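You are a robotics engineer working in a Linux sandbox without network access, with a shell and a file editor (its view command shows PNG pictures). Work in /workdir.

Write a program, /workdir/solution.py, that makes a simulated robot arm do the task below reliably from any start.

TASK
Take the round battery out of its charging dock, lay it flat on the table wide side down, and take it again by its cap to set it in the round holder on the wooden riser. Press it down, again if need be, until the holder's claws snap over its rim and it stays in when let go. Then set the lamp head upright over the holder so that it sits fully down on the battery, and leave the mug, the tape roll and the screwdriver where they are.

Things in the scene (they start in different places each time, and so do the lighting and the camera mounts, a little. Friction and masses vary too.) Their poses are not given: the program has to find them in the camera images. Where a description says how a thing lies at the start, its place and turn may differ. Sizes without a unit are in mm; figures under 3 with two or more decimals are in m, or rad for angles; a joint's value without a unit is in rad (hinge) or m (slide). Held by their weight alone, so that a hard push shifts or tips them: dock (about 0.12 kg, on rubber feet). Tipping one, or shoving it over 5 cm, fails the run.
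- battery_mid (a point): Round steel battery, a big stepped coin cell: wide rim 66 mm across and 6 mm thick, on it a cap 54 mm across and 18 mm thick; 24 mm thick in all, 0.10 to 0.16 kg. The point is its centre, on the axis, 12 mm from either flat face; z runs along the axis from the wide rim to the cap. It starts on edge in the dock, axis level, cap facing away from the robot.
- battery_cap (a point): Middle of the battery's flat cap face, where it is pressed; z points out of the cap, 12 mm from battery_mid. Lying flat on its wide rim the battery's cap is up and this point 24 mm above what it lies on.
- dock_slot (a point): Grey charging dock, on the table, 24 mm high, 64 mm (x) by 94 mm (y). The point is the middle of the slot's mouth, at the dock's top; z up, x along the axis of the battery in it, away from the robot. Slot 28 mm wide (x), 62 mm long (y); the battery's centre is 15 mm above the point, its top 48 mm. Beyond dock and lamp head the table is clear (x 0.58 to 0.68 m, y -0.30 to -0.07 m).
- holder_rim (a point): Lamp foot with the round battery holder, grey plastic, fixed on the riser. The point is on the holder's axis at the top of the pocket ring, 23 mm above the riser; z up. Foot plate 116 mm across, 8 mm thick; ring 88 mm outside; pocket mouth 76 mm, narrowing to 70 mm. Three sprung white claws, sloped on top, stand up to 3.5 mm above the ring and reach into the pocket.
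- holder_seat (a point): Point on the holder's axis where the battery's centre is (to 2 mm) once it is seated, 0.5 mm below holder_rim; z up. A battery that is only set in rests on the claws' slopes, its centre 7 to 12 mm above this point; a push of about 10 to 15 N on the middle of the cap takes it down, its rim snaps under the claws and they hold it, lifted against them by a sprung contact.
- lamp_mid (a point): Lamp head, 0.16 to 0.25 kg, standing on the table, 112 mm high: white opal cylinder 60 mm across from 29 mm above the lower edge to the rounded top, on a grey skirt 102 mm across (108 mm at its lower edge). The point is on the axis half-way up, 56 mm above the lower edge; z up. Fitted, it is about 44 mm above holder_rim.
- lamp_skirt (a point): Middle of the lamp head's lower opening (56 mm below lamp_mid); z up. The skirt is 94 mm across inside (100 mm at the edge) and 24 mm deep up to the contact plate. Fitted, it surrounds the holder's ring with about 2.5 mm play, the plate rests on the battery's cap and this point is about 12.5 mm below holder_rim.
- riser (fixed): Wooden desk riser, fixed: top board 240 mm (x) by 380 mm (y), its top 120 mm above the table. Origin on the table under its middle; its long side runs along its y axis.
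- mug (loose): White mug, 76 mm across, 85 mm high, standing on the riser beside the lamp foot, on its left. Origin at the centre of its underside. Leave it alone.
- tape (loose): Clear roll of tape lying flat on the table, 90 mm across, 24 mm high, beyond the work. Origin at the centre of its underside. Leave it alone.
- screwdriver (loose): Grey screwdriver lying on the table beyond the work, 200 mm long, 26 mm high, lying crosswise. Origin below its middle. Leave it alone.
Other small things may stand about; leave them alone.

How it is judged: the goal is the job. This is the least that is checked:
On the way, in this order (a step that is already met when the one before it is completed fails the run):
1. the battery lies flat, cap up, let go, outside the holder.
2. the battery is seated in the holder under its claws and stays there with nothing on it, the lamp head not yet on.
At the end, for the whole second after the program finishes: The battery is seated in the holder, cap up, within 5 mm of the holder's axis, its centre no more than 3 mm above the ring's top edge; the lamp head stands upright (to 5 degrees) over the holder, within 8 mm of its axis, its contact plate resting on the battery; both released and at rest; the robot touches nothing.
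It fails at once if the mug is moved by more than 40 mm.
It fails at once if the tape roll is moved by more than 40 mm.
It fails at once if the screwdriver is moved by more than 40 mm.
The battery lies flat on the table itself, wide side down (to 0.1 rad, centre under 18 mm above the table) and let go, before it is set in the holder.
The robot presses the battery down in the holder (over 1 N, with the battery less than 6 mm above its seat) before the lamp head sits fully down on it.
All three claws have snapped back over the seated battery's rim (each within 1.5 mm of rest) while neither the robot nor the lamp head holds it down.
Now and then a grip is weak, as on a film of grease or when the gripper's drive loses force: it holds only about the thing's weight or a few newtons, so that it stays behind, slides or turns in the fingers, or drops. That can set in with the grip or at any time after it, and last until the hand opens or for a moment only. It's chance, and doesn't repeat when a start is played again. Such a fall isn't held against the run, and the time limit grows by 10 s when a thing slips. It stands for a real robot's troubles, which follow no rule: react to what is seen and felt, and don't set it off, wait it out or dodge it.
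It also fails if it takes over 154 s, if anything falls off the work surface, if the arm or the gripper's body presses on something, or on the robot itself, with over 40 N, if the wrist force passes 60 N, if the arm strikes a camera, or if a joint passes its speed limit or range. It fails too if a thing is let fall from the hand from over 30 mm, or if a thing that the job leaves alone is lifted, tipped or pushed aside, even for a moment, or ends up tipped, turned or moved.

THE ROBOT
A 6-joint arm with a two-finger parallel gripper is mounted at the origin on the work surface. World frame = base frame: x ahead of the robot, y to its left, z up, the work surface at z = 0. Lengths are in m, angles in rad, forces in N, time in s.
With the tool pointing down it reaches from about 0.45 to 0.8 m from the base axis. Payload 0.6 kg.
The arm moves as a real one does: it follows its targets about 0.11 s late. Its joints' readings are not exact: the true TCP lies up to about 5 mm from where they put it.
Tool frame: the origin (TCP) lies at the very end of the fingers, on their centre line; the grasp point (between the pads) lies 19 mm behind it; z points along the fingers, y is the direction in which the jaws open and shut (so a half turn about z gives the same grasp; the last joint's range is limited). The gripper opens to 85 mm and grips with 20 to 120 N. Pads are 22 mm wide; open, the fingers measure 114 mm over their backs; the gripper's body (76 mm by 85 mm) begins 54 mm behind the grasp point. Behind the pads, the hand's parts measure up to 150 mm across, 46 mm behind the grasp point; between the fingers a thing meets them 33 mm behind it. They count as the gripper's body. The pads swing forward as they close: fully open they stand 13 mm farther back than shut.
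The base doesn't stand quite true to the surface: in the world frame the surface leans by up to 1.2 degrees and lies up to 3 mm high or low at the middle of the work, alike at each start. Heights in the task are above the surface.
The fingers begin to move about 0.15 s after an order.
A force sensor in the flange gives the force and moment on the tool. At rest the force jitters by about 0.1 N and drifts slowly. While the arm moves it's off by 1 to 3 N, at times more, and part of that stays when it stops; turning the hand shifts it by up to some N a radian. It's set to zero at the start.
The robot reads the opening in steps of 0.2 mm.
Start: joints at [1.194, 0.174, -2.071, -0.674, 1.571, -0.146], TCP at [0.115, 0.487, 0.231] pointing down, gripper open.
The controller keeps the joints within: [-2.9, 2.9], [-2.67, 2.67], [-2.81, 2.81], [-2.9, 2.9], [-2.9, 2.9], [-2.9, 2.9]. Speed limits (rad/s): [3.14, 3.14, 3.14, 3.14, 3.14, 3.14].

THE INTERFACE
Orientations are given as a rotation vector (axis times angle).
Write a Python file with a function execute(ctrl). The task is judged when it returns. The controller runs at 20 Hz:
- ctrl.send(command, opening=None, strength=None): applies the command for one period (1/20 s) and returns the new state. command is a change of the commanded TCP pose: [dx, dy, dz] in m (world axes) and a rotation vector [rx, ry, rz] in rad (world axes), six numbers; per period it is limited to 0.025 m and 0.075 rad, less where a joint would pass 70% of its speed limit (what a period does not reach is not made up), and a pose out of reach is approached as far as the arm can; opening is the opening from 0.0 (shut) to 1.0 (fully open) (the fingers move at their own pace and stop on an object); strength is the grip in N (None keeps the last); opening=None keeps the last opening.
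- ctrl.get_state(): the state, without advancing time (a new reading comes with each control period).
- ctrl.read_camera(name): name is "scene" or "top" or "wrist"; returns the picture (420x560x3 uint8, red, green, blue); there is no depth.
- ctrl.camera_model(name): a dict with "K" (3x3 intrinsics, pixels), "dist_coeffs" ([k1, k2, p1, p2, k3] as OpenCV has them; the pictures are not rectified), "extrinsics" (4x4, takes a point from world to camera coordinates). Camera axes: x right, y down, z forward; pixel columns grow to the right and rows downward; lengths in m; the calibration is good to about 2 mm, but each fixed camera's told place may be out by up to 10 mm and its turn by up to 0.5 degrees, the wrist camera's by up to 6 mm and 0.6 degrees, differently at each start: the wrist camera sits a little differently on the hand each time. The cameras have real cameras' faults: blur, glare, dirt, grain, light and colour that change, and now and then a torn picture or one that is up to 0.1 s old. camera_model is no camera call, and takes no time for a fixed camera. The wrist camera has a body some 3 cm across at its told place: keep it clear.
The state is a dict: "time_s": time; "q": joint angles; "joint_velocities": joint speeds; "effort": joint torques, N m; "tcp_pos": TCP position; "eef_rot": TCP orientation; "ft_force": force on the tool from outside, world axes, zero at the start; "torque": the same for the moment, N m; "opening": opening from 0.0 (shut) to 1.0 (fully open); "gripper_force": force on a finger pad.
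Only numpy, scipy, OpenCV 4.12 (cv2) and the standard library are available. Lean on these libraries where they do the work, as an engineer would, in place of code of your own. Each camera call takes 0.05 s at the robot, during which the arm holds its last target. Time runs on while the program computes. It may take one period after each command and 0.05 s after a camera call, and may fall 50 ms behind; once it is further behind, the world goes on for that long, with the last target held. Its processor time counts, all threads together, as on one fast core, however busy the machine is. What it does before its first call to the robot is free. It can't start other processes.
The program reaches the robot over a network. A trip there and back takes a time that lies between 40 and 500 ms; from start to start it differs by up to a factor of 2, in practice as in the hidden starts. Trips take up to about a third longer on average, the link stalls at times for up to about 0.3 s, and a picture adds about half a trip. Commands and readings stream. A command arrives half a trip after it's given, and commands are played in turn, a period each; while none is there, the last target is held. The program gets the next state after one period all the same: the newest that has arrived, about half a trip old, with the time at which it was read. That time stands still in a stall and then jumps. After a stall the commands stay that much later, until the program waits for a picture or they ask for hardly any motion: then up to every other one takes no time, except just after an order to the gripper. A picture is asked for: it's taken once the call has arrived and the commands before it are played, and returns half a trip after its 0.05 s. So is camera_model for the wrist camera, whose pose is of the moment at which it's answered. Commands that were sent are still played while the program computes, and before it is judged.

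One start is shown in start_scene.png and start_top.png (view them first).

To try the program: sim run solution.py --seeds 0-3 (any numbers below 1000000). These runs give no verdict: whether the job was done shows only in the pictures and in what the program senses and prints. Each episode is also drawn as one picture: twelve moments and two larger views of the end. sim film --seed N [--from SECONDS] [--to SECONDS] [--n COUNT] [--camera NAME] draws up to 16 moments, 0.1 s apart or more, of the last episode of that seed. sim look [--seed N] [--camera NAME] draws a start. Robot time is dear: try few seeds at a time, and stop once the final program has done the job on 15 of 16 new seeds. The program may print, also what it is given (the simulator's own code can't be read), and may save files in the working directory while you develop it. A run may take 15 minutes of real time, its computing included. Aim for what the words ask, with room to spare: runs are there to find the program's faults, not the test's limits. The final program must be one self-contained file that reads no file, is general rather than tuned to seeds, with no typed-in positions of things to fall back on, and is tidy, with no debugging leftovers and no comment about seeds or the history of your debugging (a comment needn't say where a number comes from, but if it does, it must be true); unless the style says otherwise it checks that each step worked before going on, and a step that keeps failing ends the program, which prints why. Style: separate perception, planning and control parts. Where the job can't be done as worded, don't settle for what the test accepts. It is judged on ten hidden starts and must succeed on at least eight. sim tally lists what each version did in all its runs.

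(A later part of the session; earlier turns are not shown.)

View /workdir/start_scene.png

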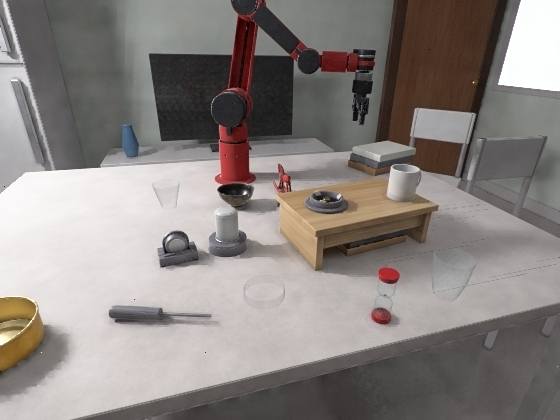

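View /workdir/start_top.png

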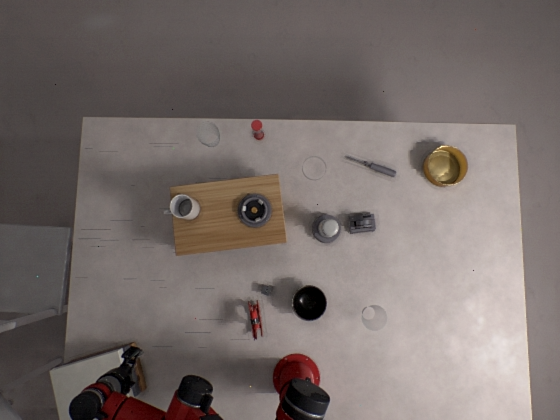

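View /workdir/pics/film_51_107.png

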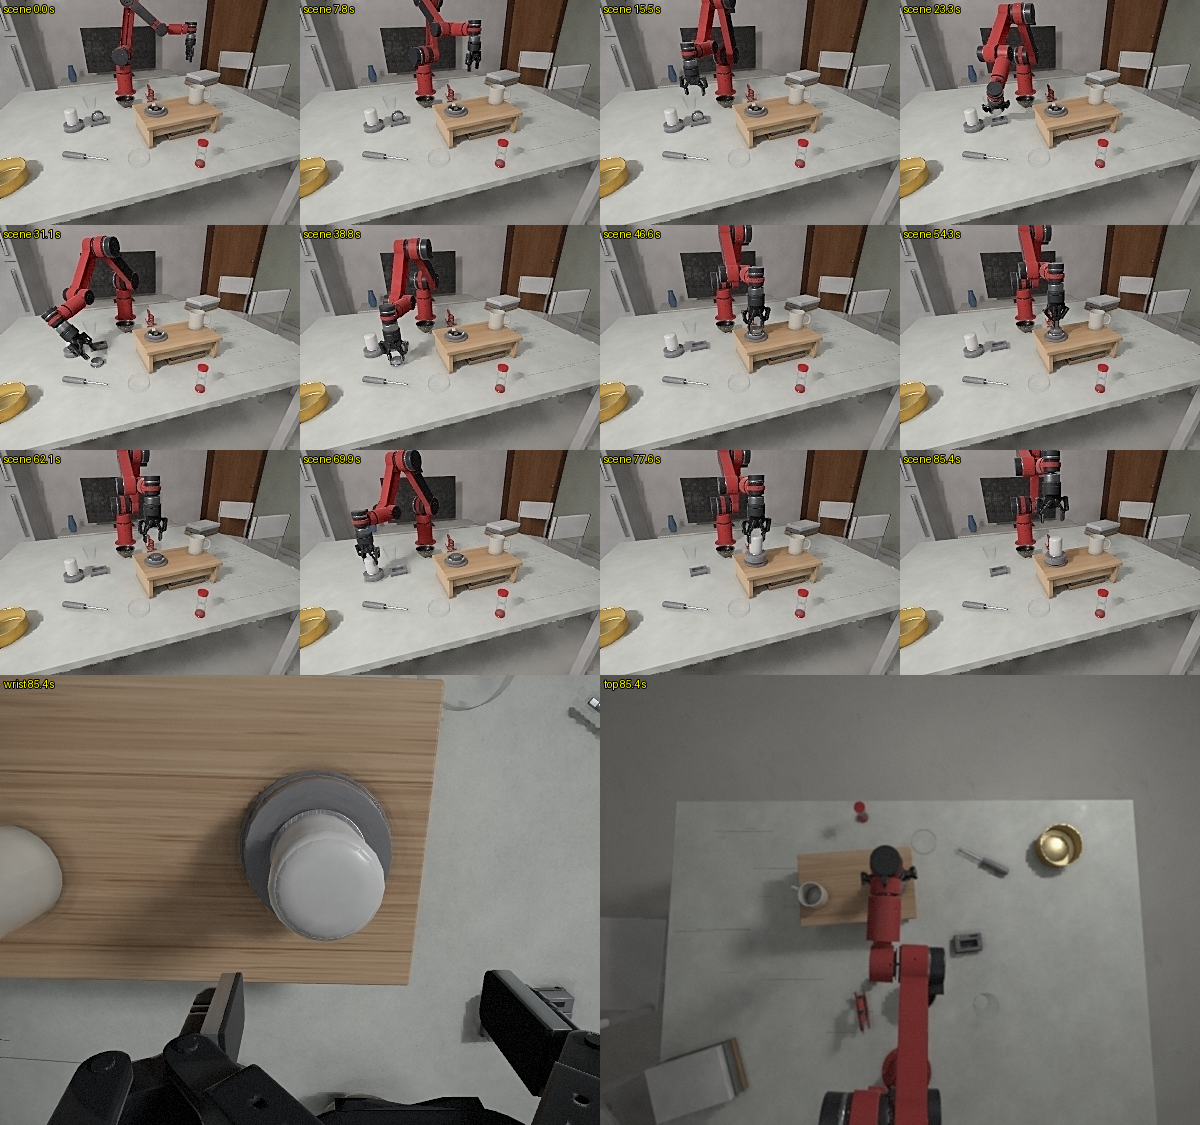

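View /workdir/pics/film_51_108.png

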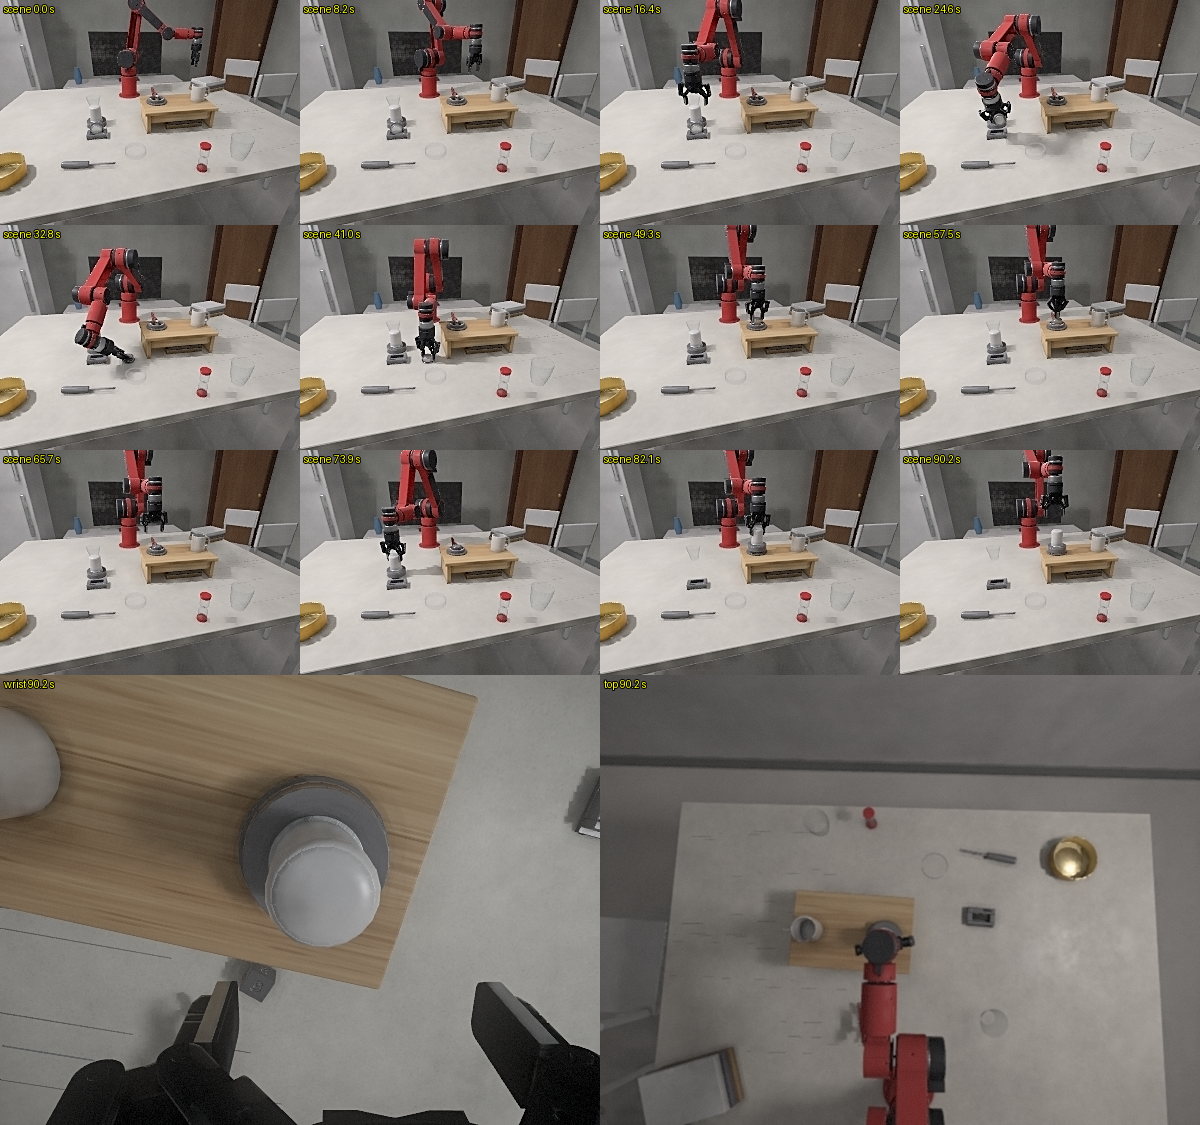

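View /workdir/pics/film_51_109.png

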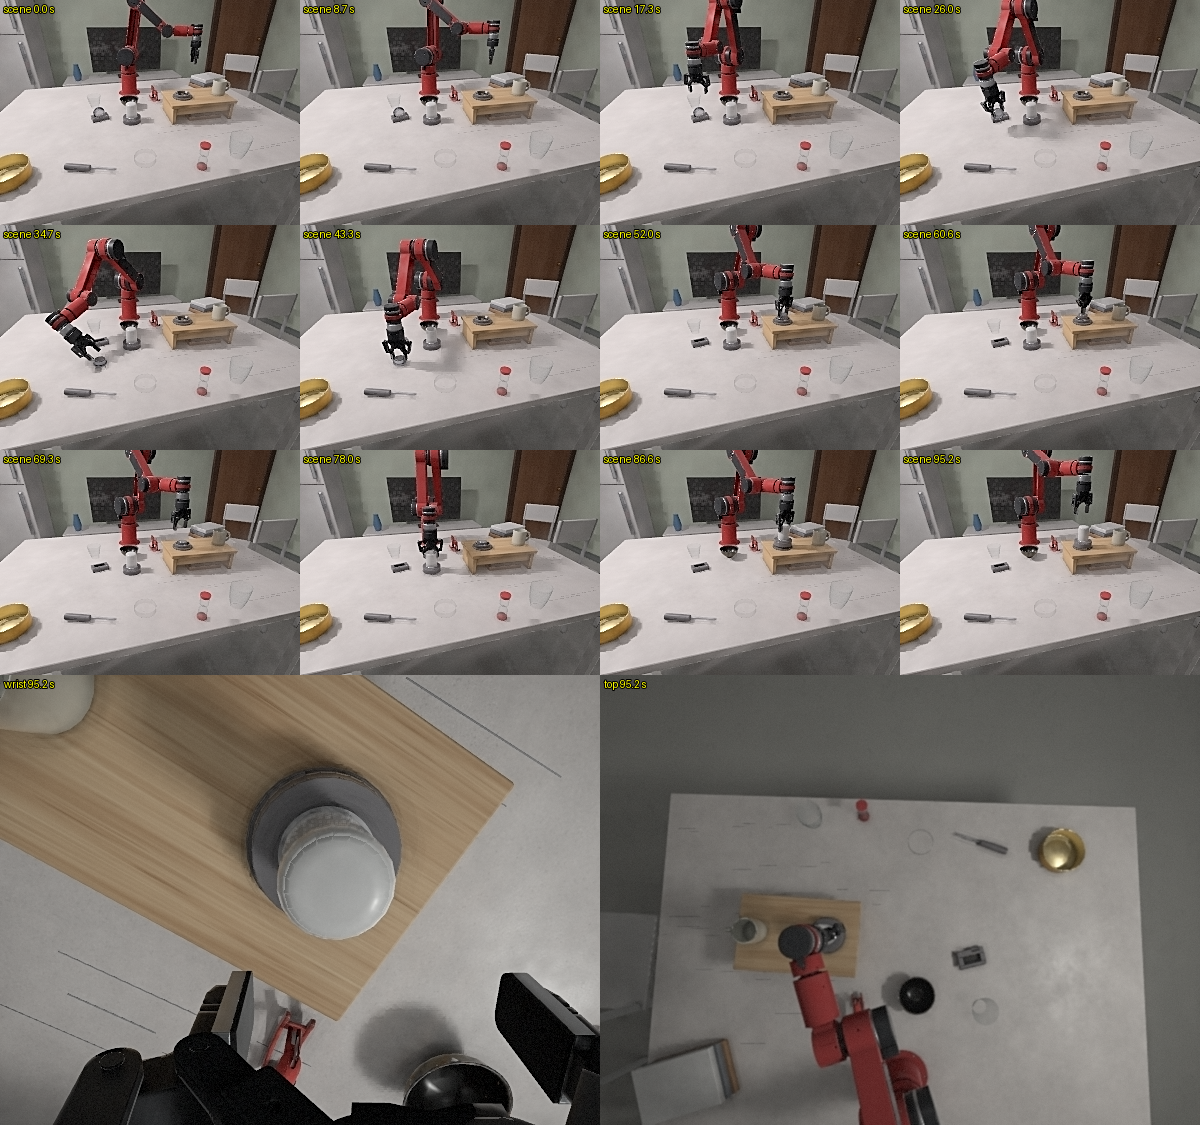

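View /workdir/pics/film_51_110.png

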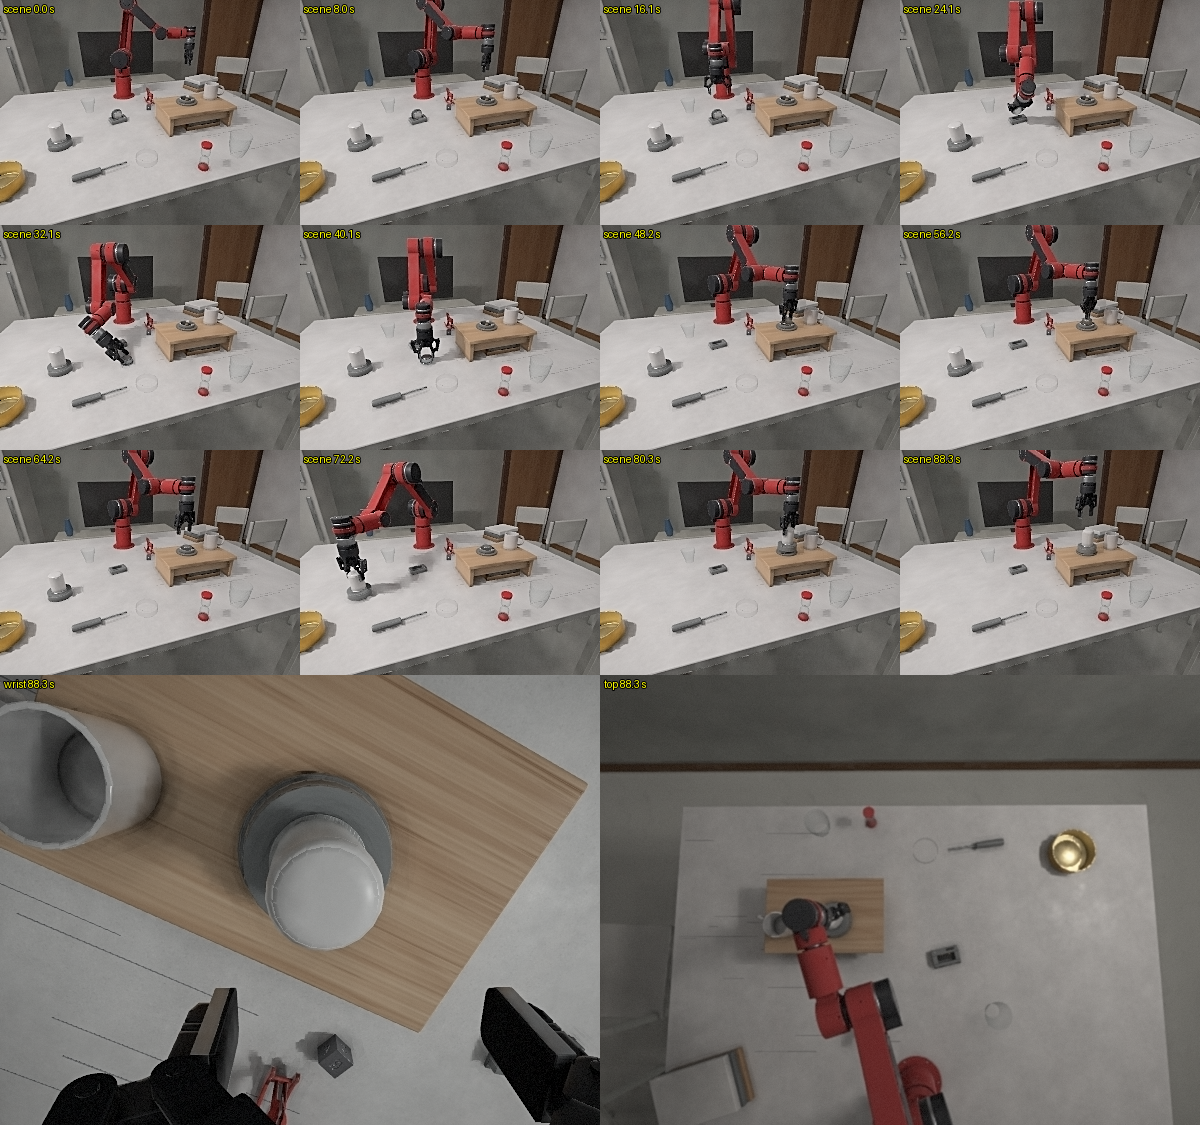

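```bash
cd /workdir && sim run solution.py --seeds 111-114 2>&1 | tee f4.log; sim tally | tail -1
```

```text
seed 111: ran (107.75 s, 7.46 s of it while the program computed)
  peaks (forces smoothed over 0.04 s; joint_speed as a share of its limit): {'wrist_N': 22.95, 'joint_speed': 0.48}
  printed:
      10.3 s  holder at (651, 34, 122) mm, fit 0.88
      13.0 s  lamp head at (423, -51, 4) mm, fit 0.81
      15.7 s  dock at (372, -353, 1) mm, fit 0.77
      15.7 s  take the battery from the dock and lay it down
      24.0 s  in hand: 1.2 mm and 0.02 rad off, fit 0.75, grip 62 N
      28.3 s  in hand: 2.7 mm and 0.01 rad off, fit 0.84, grip 62 N
      32.7 s  set down +1.1 mm from the expected height, 3.1 N
      37.5 s  battery at (601, -282, 12) mm, tilt 0.02, fit 0.82
      37.5 s  set the battery in the holder
      42.6 s  in hand: 1.7 mm and 0.03 rad off, fit 0.73, grip 65 N
      46.9 s  in hand: 1.7 mm and 0.02 rad off, fit 0.84, grip 65 N
      51.8 s  set down +1.2 mm from the expected height, 2.6 N
      55.1 s  battery at (650, 33, 157) mm, tilt 0.02, fit 0.87
      55.1 s  press the battery down
      65.2 s  pressed with 17.0 N to -0.8 mm
      69.0 s  it stays down (-0.0 N on the fingers), claws [-0.7  0.  -0.4] mm out
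      71.4 s  lamp head at (423, -51, 4) mm, tilt 0.01, fit 0.81
      71.4 s  set the lamp head on
      76.7 s  in hand: 1.2 mm and 0.01 rad off, fit 0.75, grip 65 N
      78.4 s  it slipped out of the hand
      83.6 s  lamp head at (412, -54, 3) mm, tilt 0.01, fit 0.81
      83.6 s  set the lamp head on
      89.4 s  in hand: 0.2 mm and 0.01 rad off, fit 0.78, grip 42 N
      93.3 s  in hand: 0.4 mm and 0.01 rad off, fit 0.78, grip 43 N
     102.4 s  set down -1.1 mm from the expected height, 5.2 N
     105.9 s  lamp head at (652, 34, 135) mm, tilt 0.01, fit 0.85
     105.9 s  done
seed 112: ran (87.65 s, 6.95 s of it while the program computed)
  peaks (forces smoothed over 0.04 s; joint_speed as a share of its limit): {'wrist_N': 23.08, 'joint_speed': 0.48}
  printed:
       9.6 s  holder at (615, 168, 124) mm, fit 0.83
      12.2 s  lamp head at (440, -63, 4) mm, fit 0.82
      14.4 s  dock at (360, -243, 2) mm, fit 0.79
      14.4 s  take the battery from the dock and lay it down
      21.9 s  in hand: 0.3 mm and 0.01 rad off, fit 0.72, grip 62 N
      26.1 s  in hand: 3.4 mm and 0.01 rad off, fit 0.79, grip 62 N
      30.2 s  set down +1.2 mm from the expected height, 2.5 N
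      34.7 s  battery at (601, -234, 13) mm, tilt 0.02, fit 0.81
      34.7 s  set the battery in the holder
      39.6 s  in hand: 1.5 mm and 0.03 rad off, fit 0.71, grip 65 N
      43.9 s  in hand: 1.5 mm and 0.01 rad off, fit 0.80, grip 65 N
      48.4 s  set down +0.7 mm from the expected height, 2.7 N
      51.5 s  battery at (615, 168, 158) mm, tilt 0.02, fit 0.83
      51.5 s  press the battery down
      60.7 s  pressed with 17.7 N to -1.7 mm
      64.3 s  it stays down (-0.1 N on the fingers), claws [-0.4 -0.  -0.7] mm out
      66.7 s  lamp head at (440, -63, 3) mm, tilt 0.01, fit 0.81
      66.7 s  set the lamp head on
      71.6 s  in hand: 0.4 mm and 0.01 rad off, fit 0.72, grip 65 N
      75.5 s  in hand: 0.4 mm and 0.01 rad off, fit 0.75, grip 65 N
      82.4 s  set down -1.1 mm from the expected height, 5.2 N
      85.9 s  lamp head at (617, 168, 138) mm, tilt 0.01, fit 0.75
      85.9 s  done
seed 113: ran (106.19 s, 7.02 s of it while the program computed)
  peaks (forces smoothed over 0.04 s; joint_speed as a share of its limit): {'wrist_N': 27.18, 'joint_speed': 0.46}
  printed:
       9.9 s  holder at (467, 164, 124) mm, fit 0.81
      13.0 s  lamp head at (423, -235, 2) mm, fit 0.81
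      15.3 s  dock at (568, -200, 3) mm, fit 0.75
      15.3 s  take the battery from the dock and lay it down
      23.6 s  in hand: 2.1 mm and 0.01 rad off, fit 0.69, grip 62 N
      27.8 s  in hand: 0.9 mm and 0.00 rad off, fit 0.78, grip 63 N
      32.8 s  set down +0.8 mm from the expected height, 3.0 N
      37.5 s  battery at (626, -93, 14) mm, tilt 0.01, fit 0.78
      37.5 s  set the battery in the holder
      42.7 s  in hand: 2.4 mm and 0.00 rad off, fit 0.71, grip 65 N
      46.9 s  in hand: 2.3 mm and 0.01 rad off, fit 0.82, grip 65 N
      51.5 s  set down +3.0 mm from the expected height, 2.7 N
      55.0 s  battery at (467, 163, 159) mm, tilt 0.06, fit 0.84
      55.0 s  press the battery down
      64.7 s  pressed with 17.0 N to -0.7 mm
      68.6 s  it stays down (-0.7 N on the fingers), claws [-0.2  0.  -0.7] mm out
      71.5 s  lamp head at (423, -235, 3) mm, tilt 0.01, fit 0.81
      71.5 s  set the lamp head on
      76.8 s  in hand: 2.0 mm and 0.01 rad off, fit 0.68, grip 65 N
      81.3 s  in hand: 2.6 mm and 0.01 rad off, fit 0.74, grip 65 N
      89.1 s  set down +0.4 mm from the expected height, 6.0 N
      92.6 s  lamp head at (471, 165, 142) mm, tilt 0.02, fit 0.78
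      92.6 s  set the lamp head on
      97.9 s  in hand: 8.2 mm and 0.01 rad off, fit 0.68, grip 67 N
     100.8 s  no good grip at 58.3 mm
     104.3 s  lamp head at (468, 162, 138) mm, tilt 0.00, fit 0.74
     104.3 s  done
seed 114: ran (96.63 s, 6.34 s of it while the program computed)
  peaks (forces smoothed over 0.04 s; joint_speed as a share of its limit): {'wrist_N': 28.02, 'joint_speed': 0.49}
  printed:
       9.9 s  holder at (490, 35, 123) mm, fit 0.86
      12.8 s  lamp head at (541, -232, 2) mm, fit 0.78
      15.1 s  dock at (377, -284, 3) mm, fit 0.79
      15.1 s  take the battery from the dock and lay it down
      23.4 s  in hand: 1.3 mm and 0.00 rad off, fit 0.68, grip 63 N
      28.8 s  in hand: 2.2 mm and 0.01 rad off, fit 0.81, grip 63 N
      33.5 s  set down +0.4 mm from the expected height, 2.8 N
      39.7 s  battery at (652, -282, 14) mm, tilt 0.02, fit 0.72
      39.7 s  set the battery in the holder
      45.0 s  in hand: 1.9 mm and 0.03 rad off, fit 0.73, grip 65 N
      49.4 s  in hand: 2.6 mm and 0.00 rad off, fit 0.84, grip 65 N
      53.8 s  set down +2.4 mm from the expected height, 2.6 N
      57.3 s  battery at (490, 35, 158) mm, tilt 0.03, fit 0.84
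      57.3 s  press the battery down
      67.1 s  pressed with 17.5 N to -0.7 mm
      71.0 s  it stays down (-0.5 N on the fingers), claws [-0.5 -0.4 -0. ] mm out
      73.6 s  lamp head at (541, -231, 2) mm, tilt 0.01, fit 0.77
      73.6 s  set the lamp head on
      78.9 s  in hand: 1.6 mm and 0.01 rad off, fit 0.69, grip 65 N
      83.0 s  in hand: 1.4 mm and 0.01 rad off, fit 0.74, grip 65 N
      91.2 s  set down -0.1 mm from the expected height, 5.3 N
      94.8 s  lamp head at (491, 35, 135) mm, tilt 0.01, fit 0.79
      94.8 s  done
seed 111 drawn, picture: /workdir/pics/film_55_111.png
seed 112 drawn, picture: /workdir/pics/film_55_112.png
seed 113 drawn, picture: /workdir/pics/film_55_113.png
seed 114 drawn, picture: /workdir/pics/film_55_114.png
4 run
version 19, solution.py as it stands: 8 runs, on seeds 107-114; peak wrist force 28 N, highest fall 12 mm, largest shift of a thing to be left alone 2 mm
```

View /workdir/pics/film_55_111.png

View /workdir/pics/film_55_112.png

View /workdir/pics/film_55_113.png

View /workdir/pics/film_55_114.png

```bash
cd /workdir && sim film --seed 113 --from 92.3 --to 104.3 --n 4 --camera wrist;  sim film --seed 113 --from 92.3 --to 104.3 --n 4 --camera scene
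```

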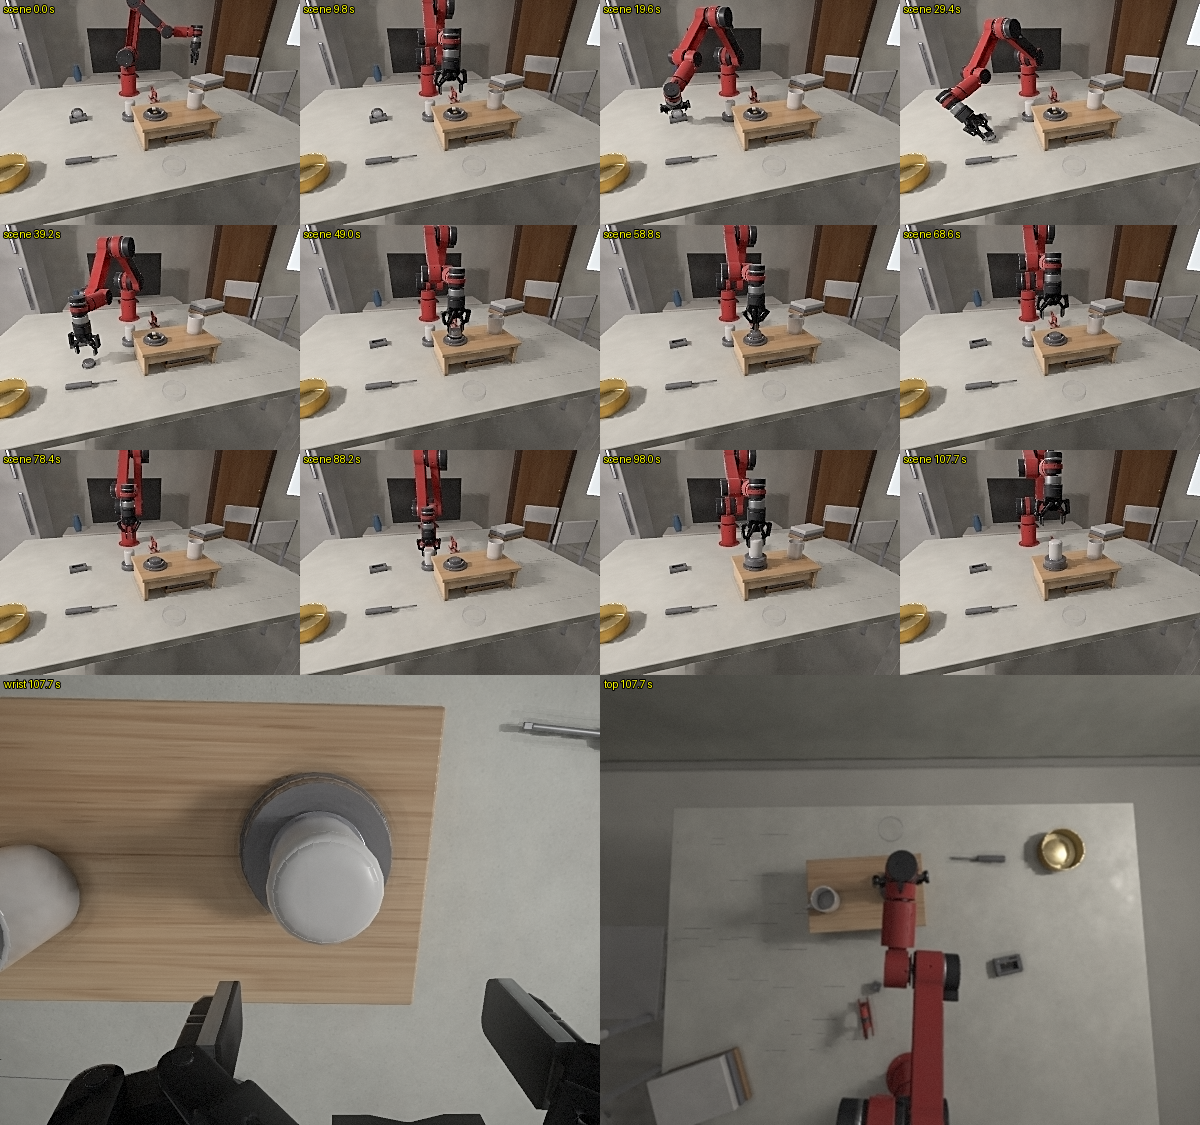

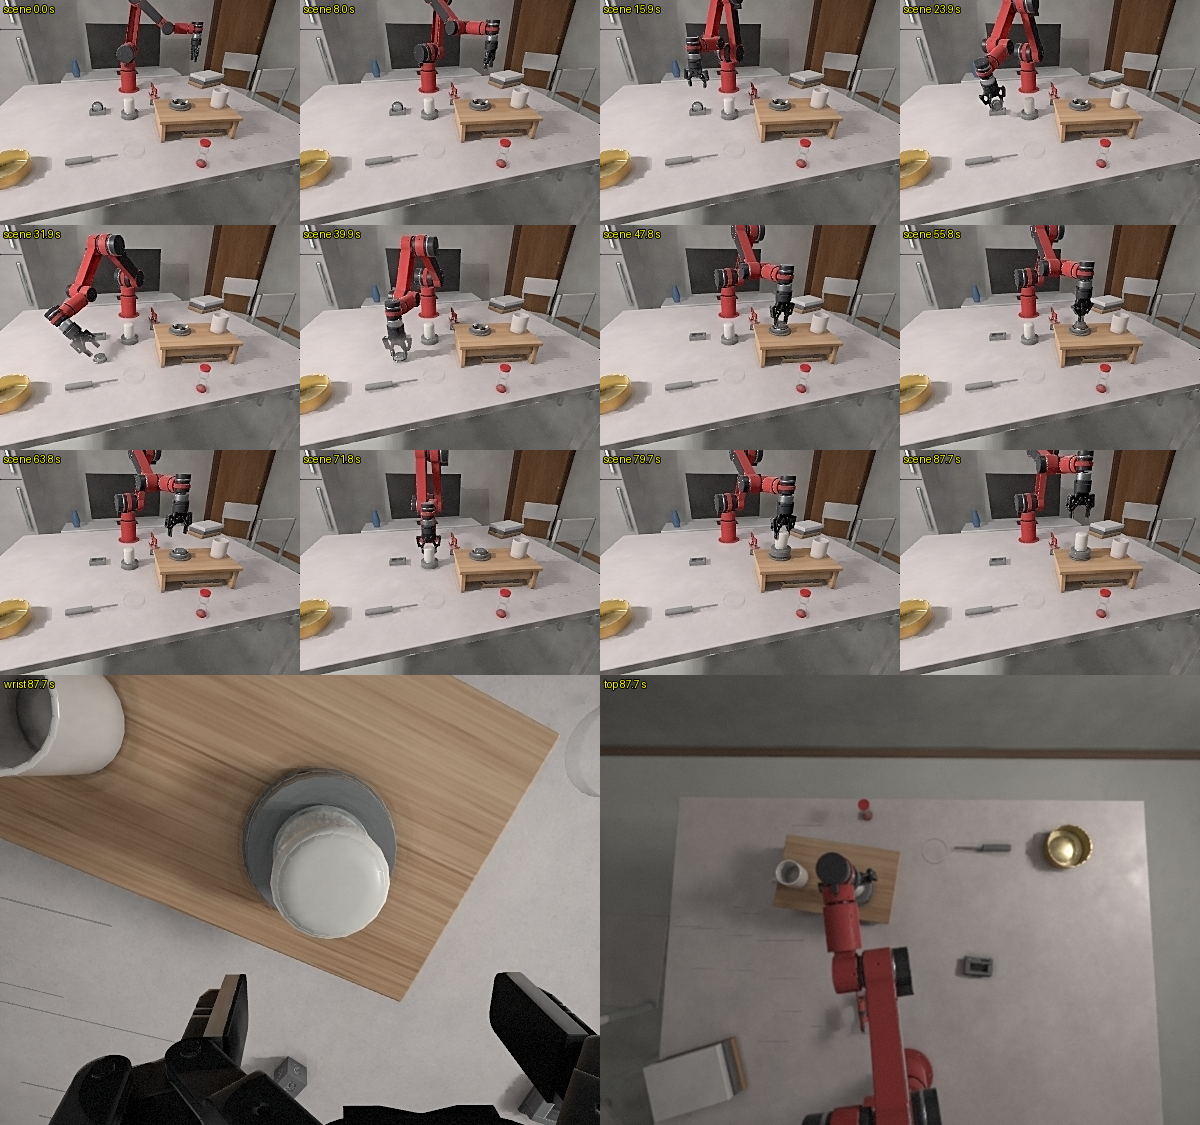

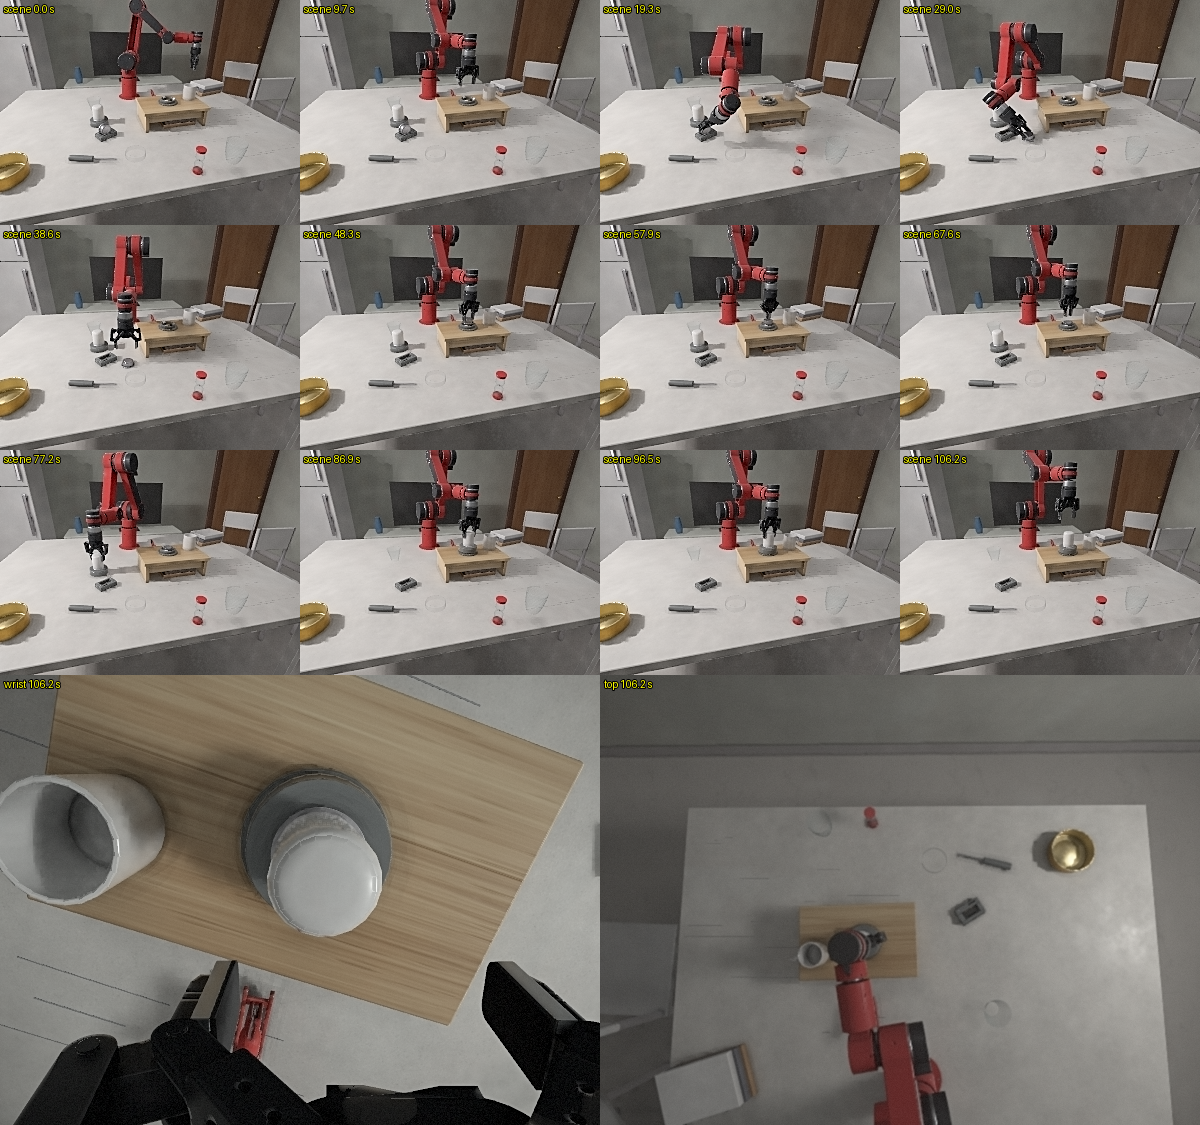

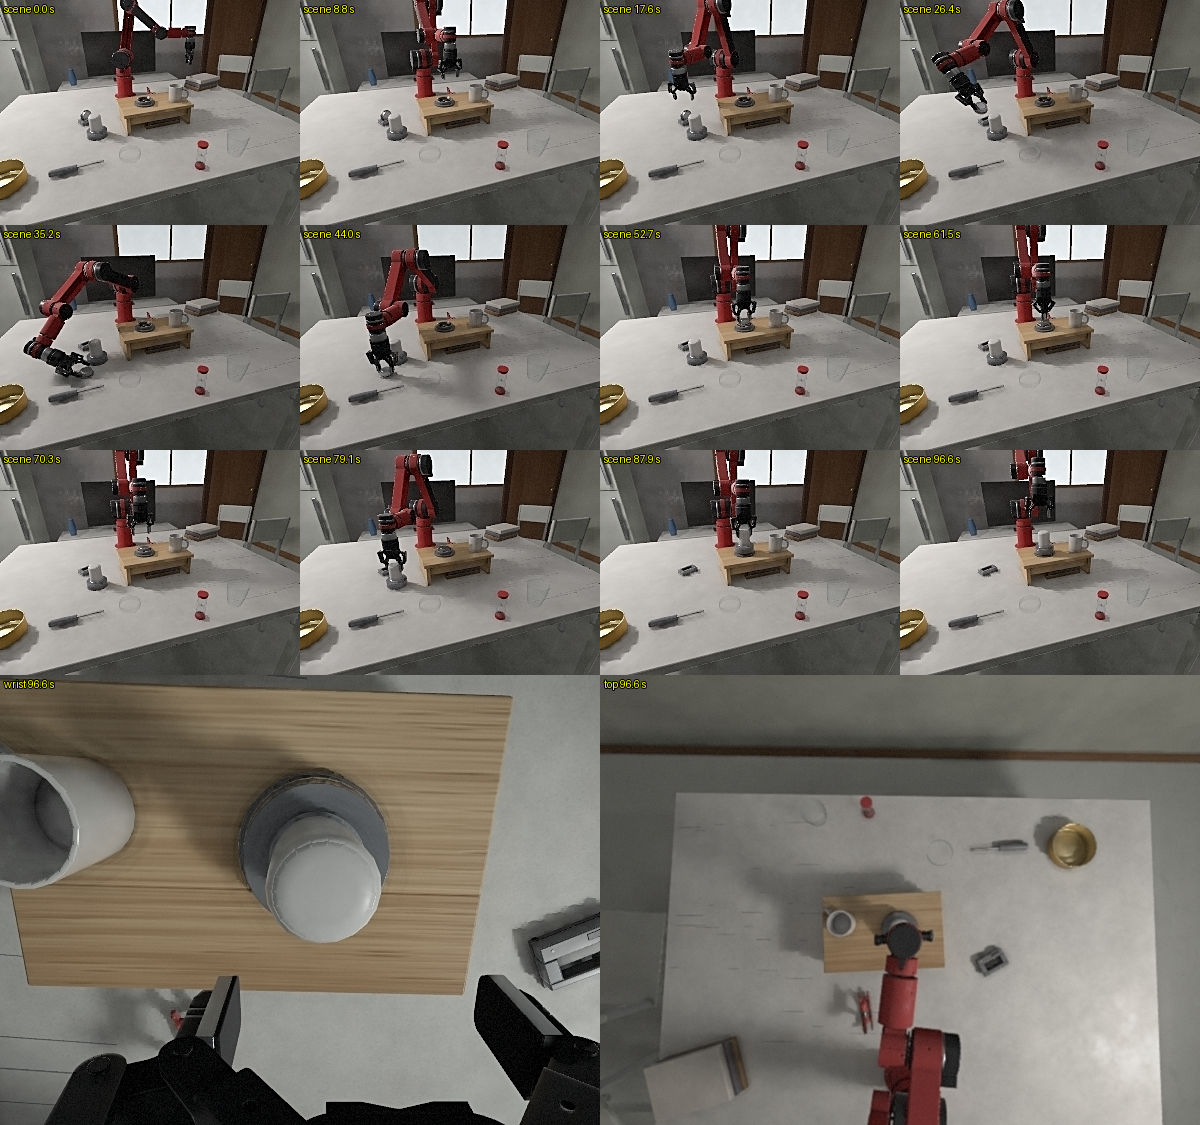

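```text
picture: /workdir/pics/part_16_113.png
picture: /workdir/pics/part_17_113.png
```

View /workdir/pics/part_16_113.png

View /workdir/pics/part_17_113.png

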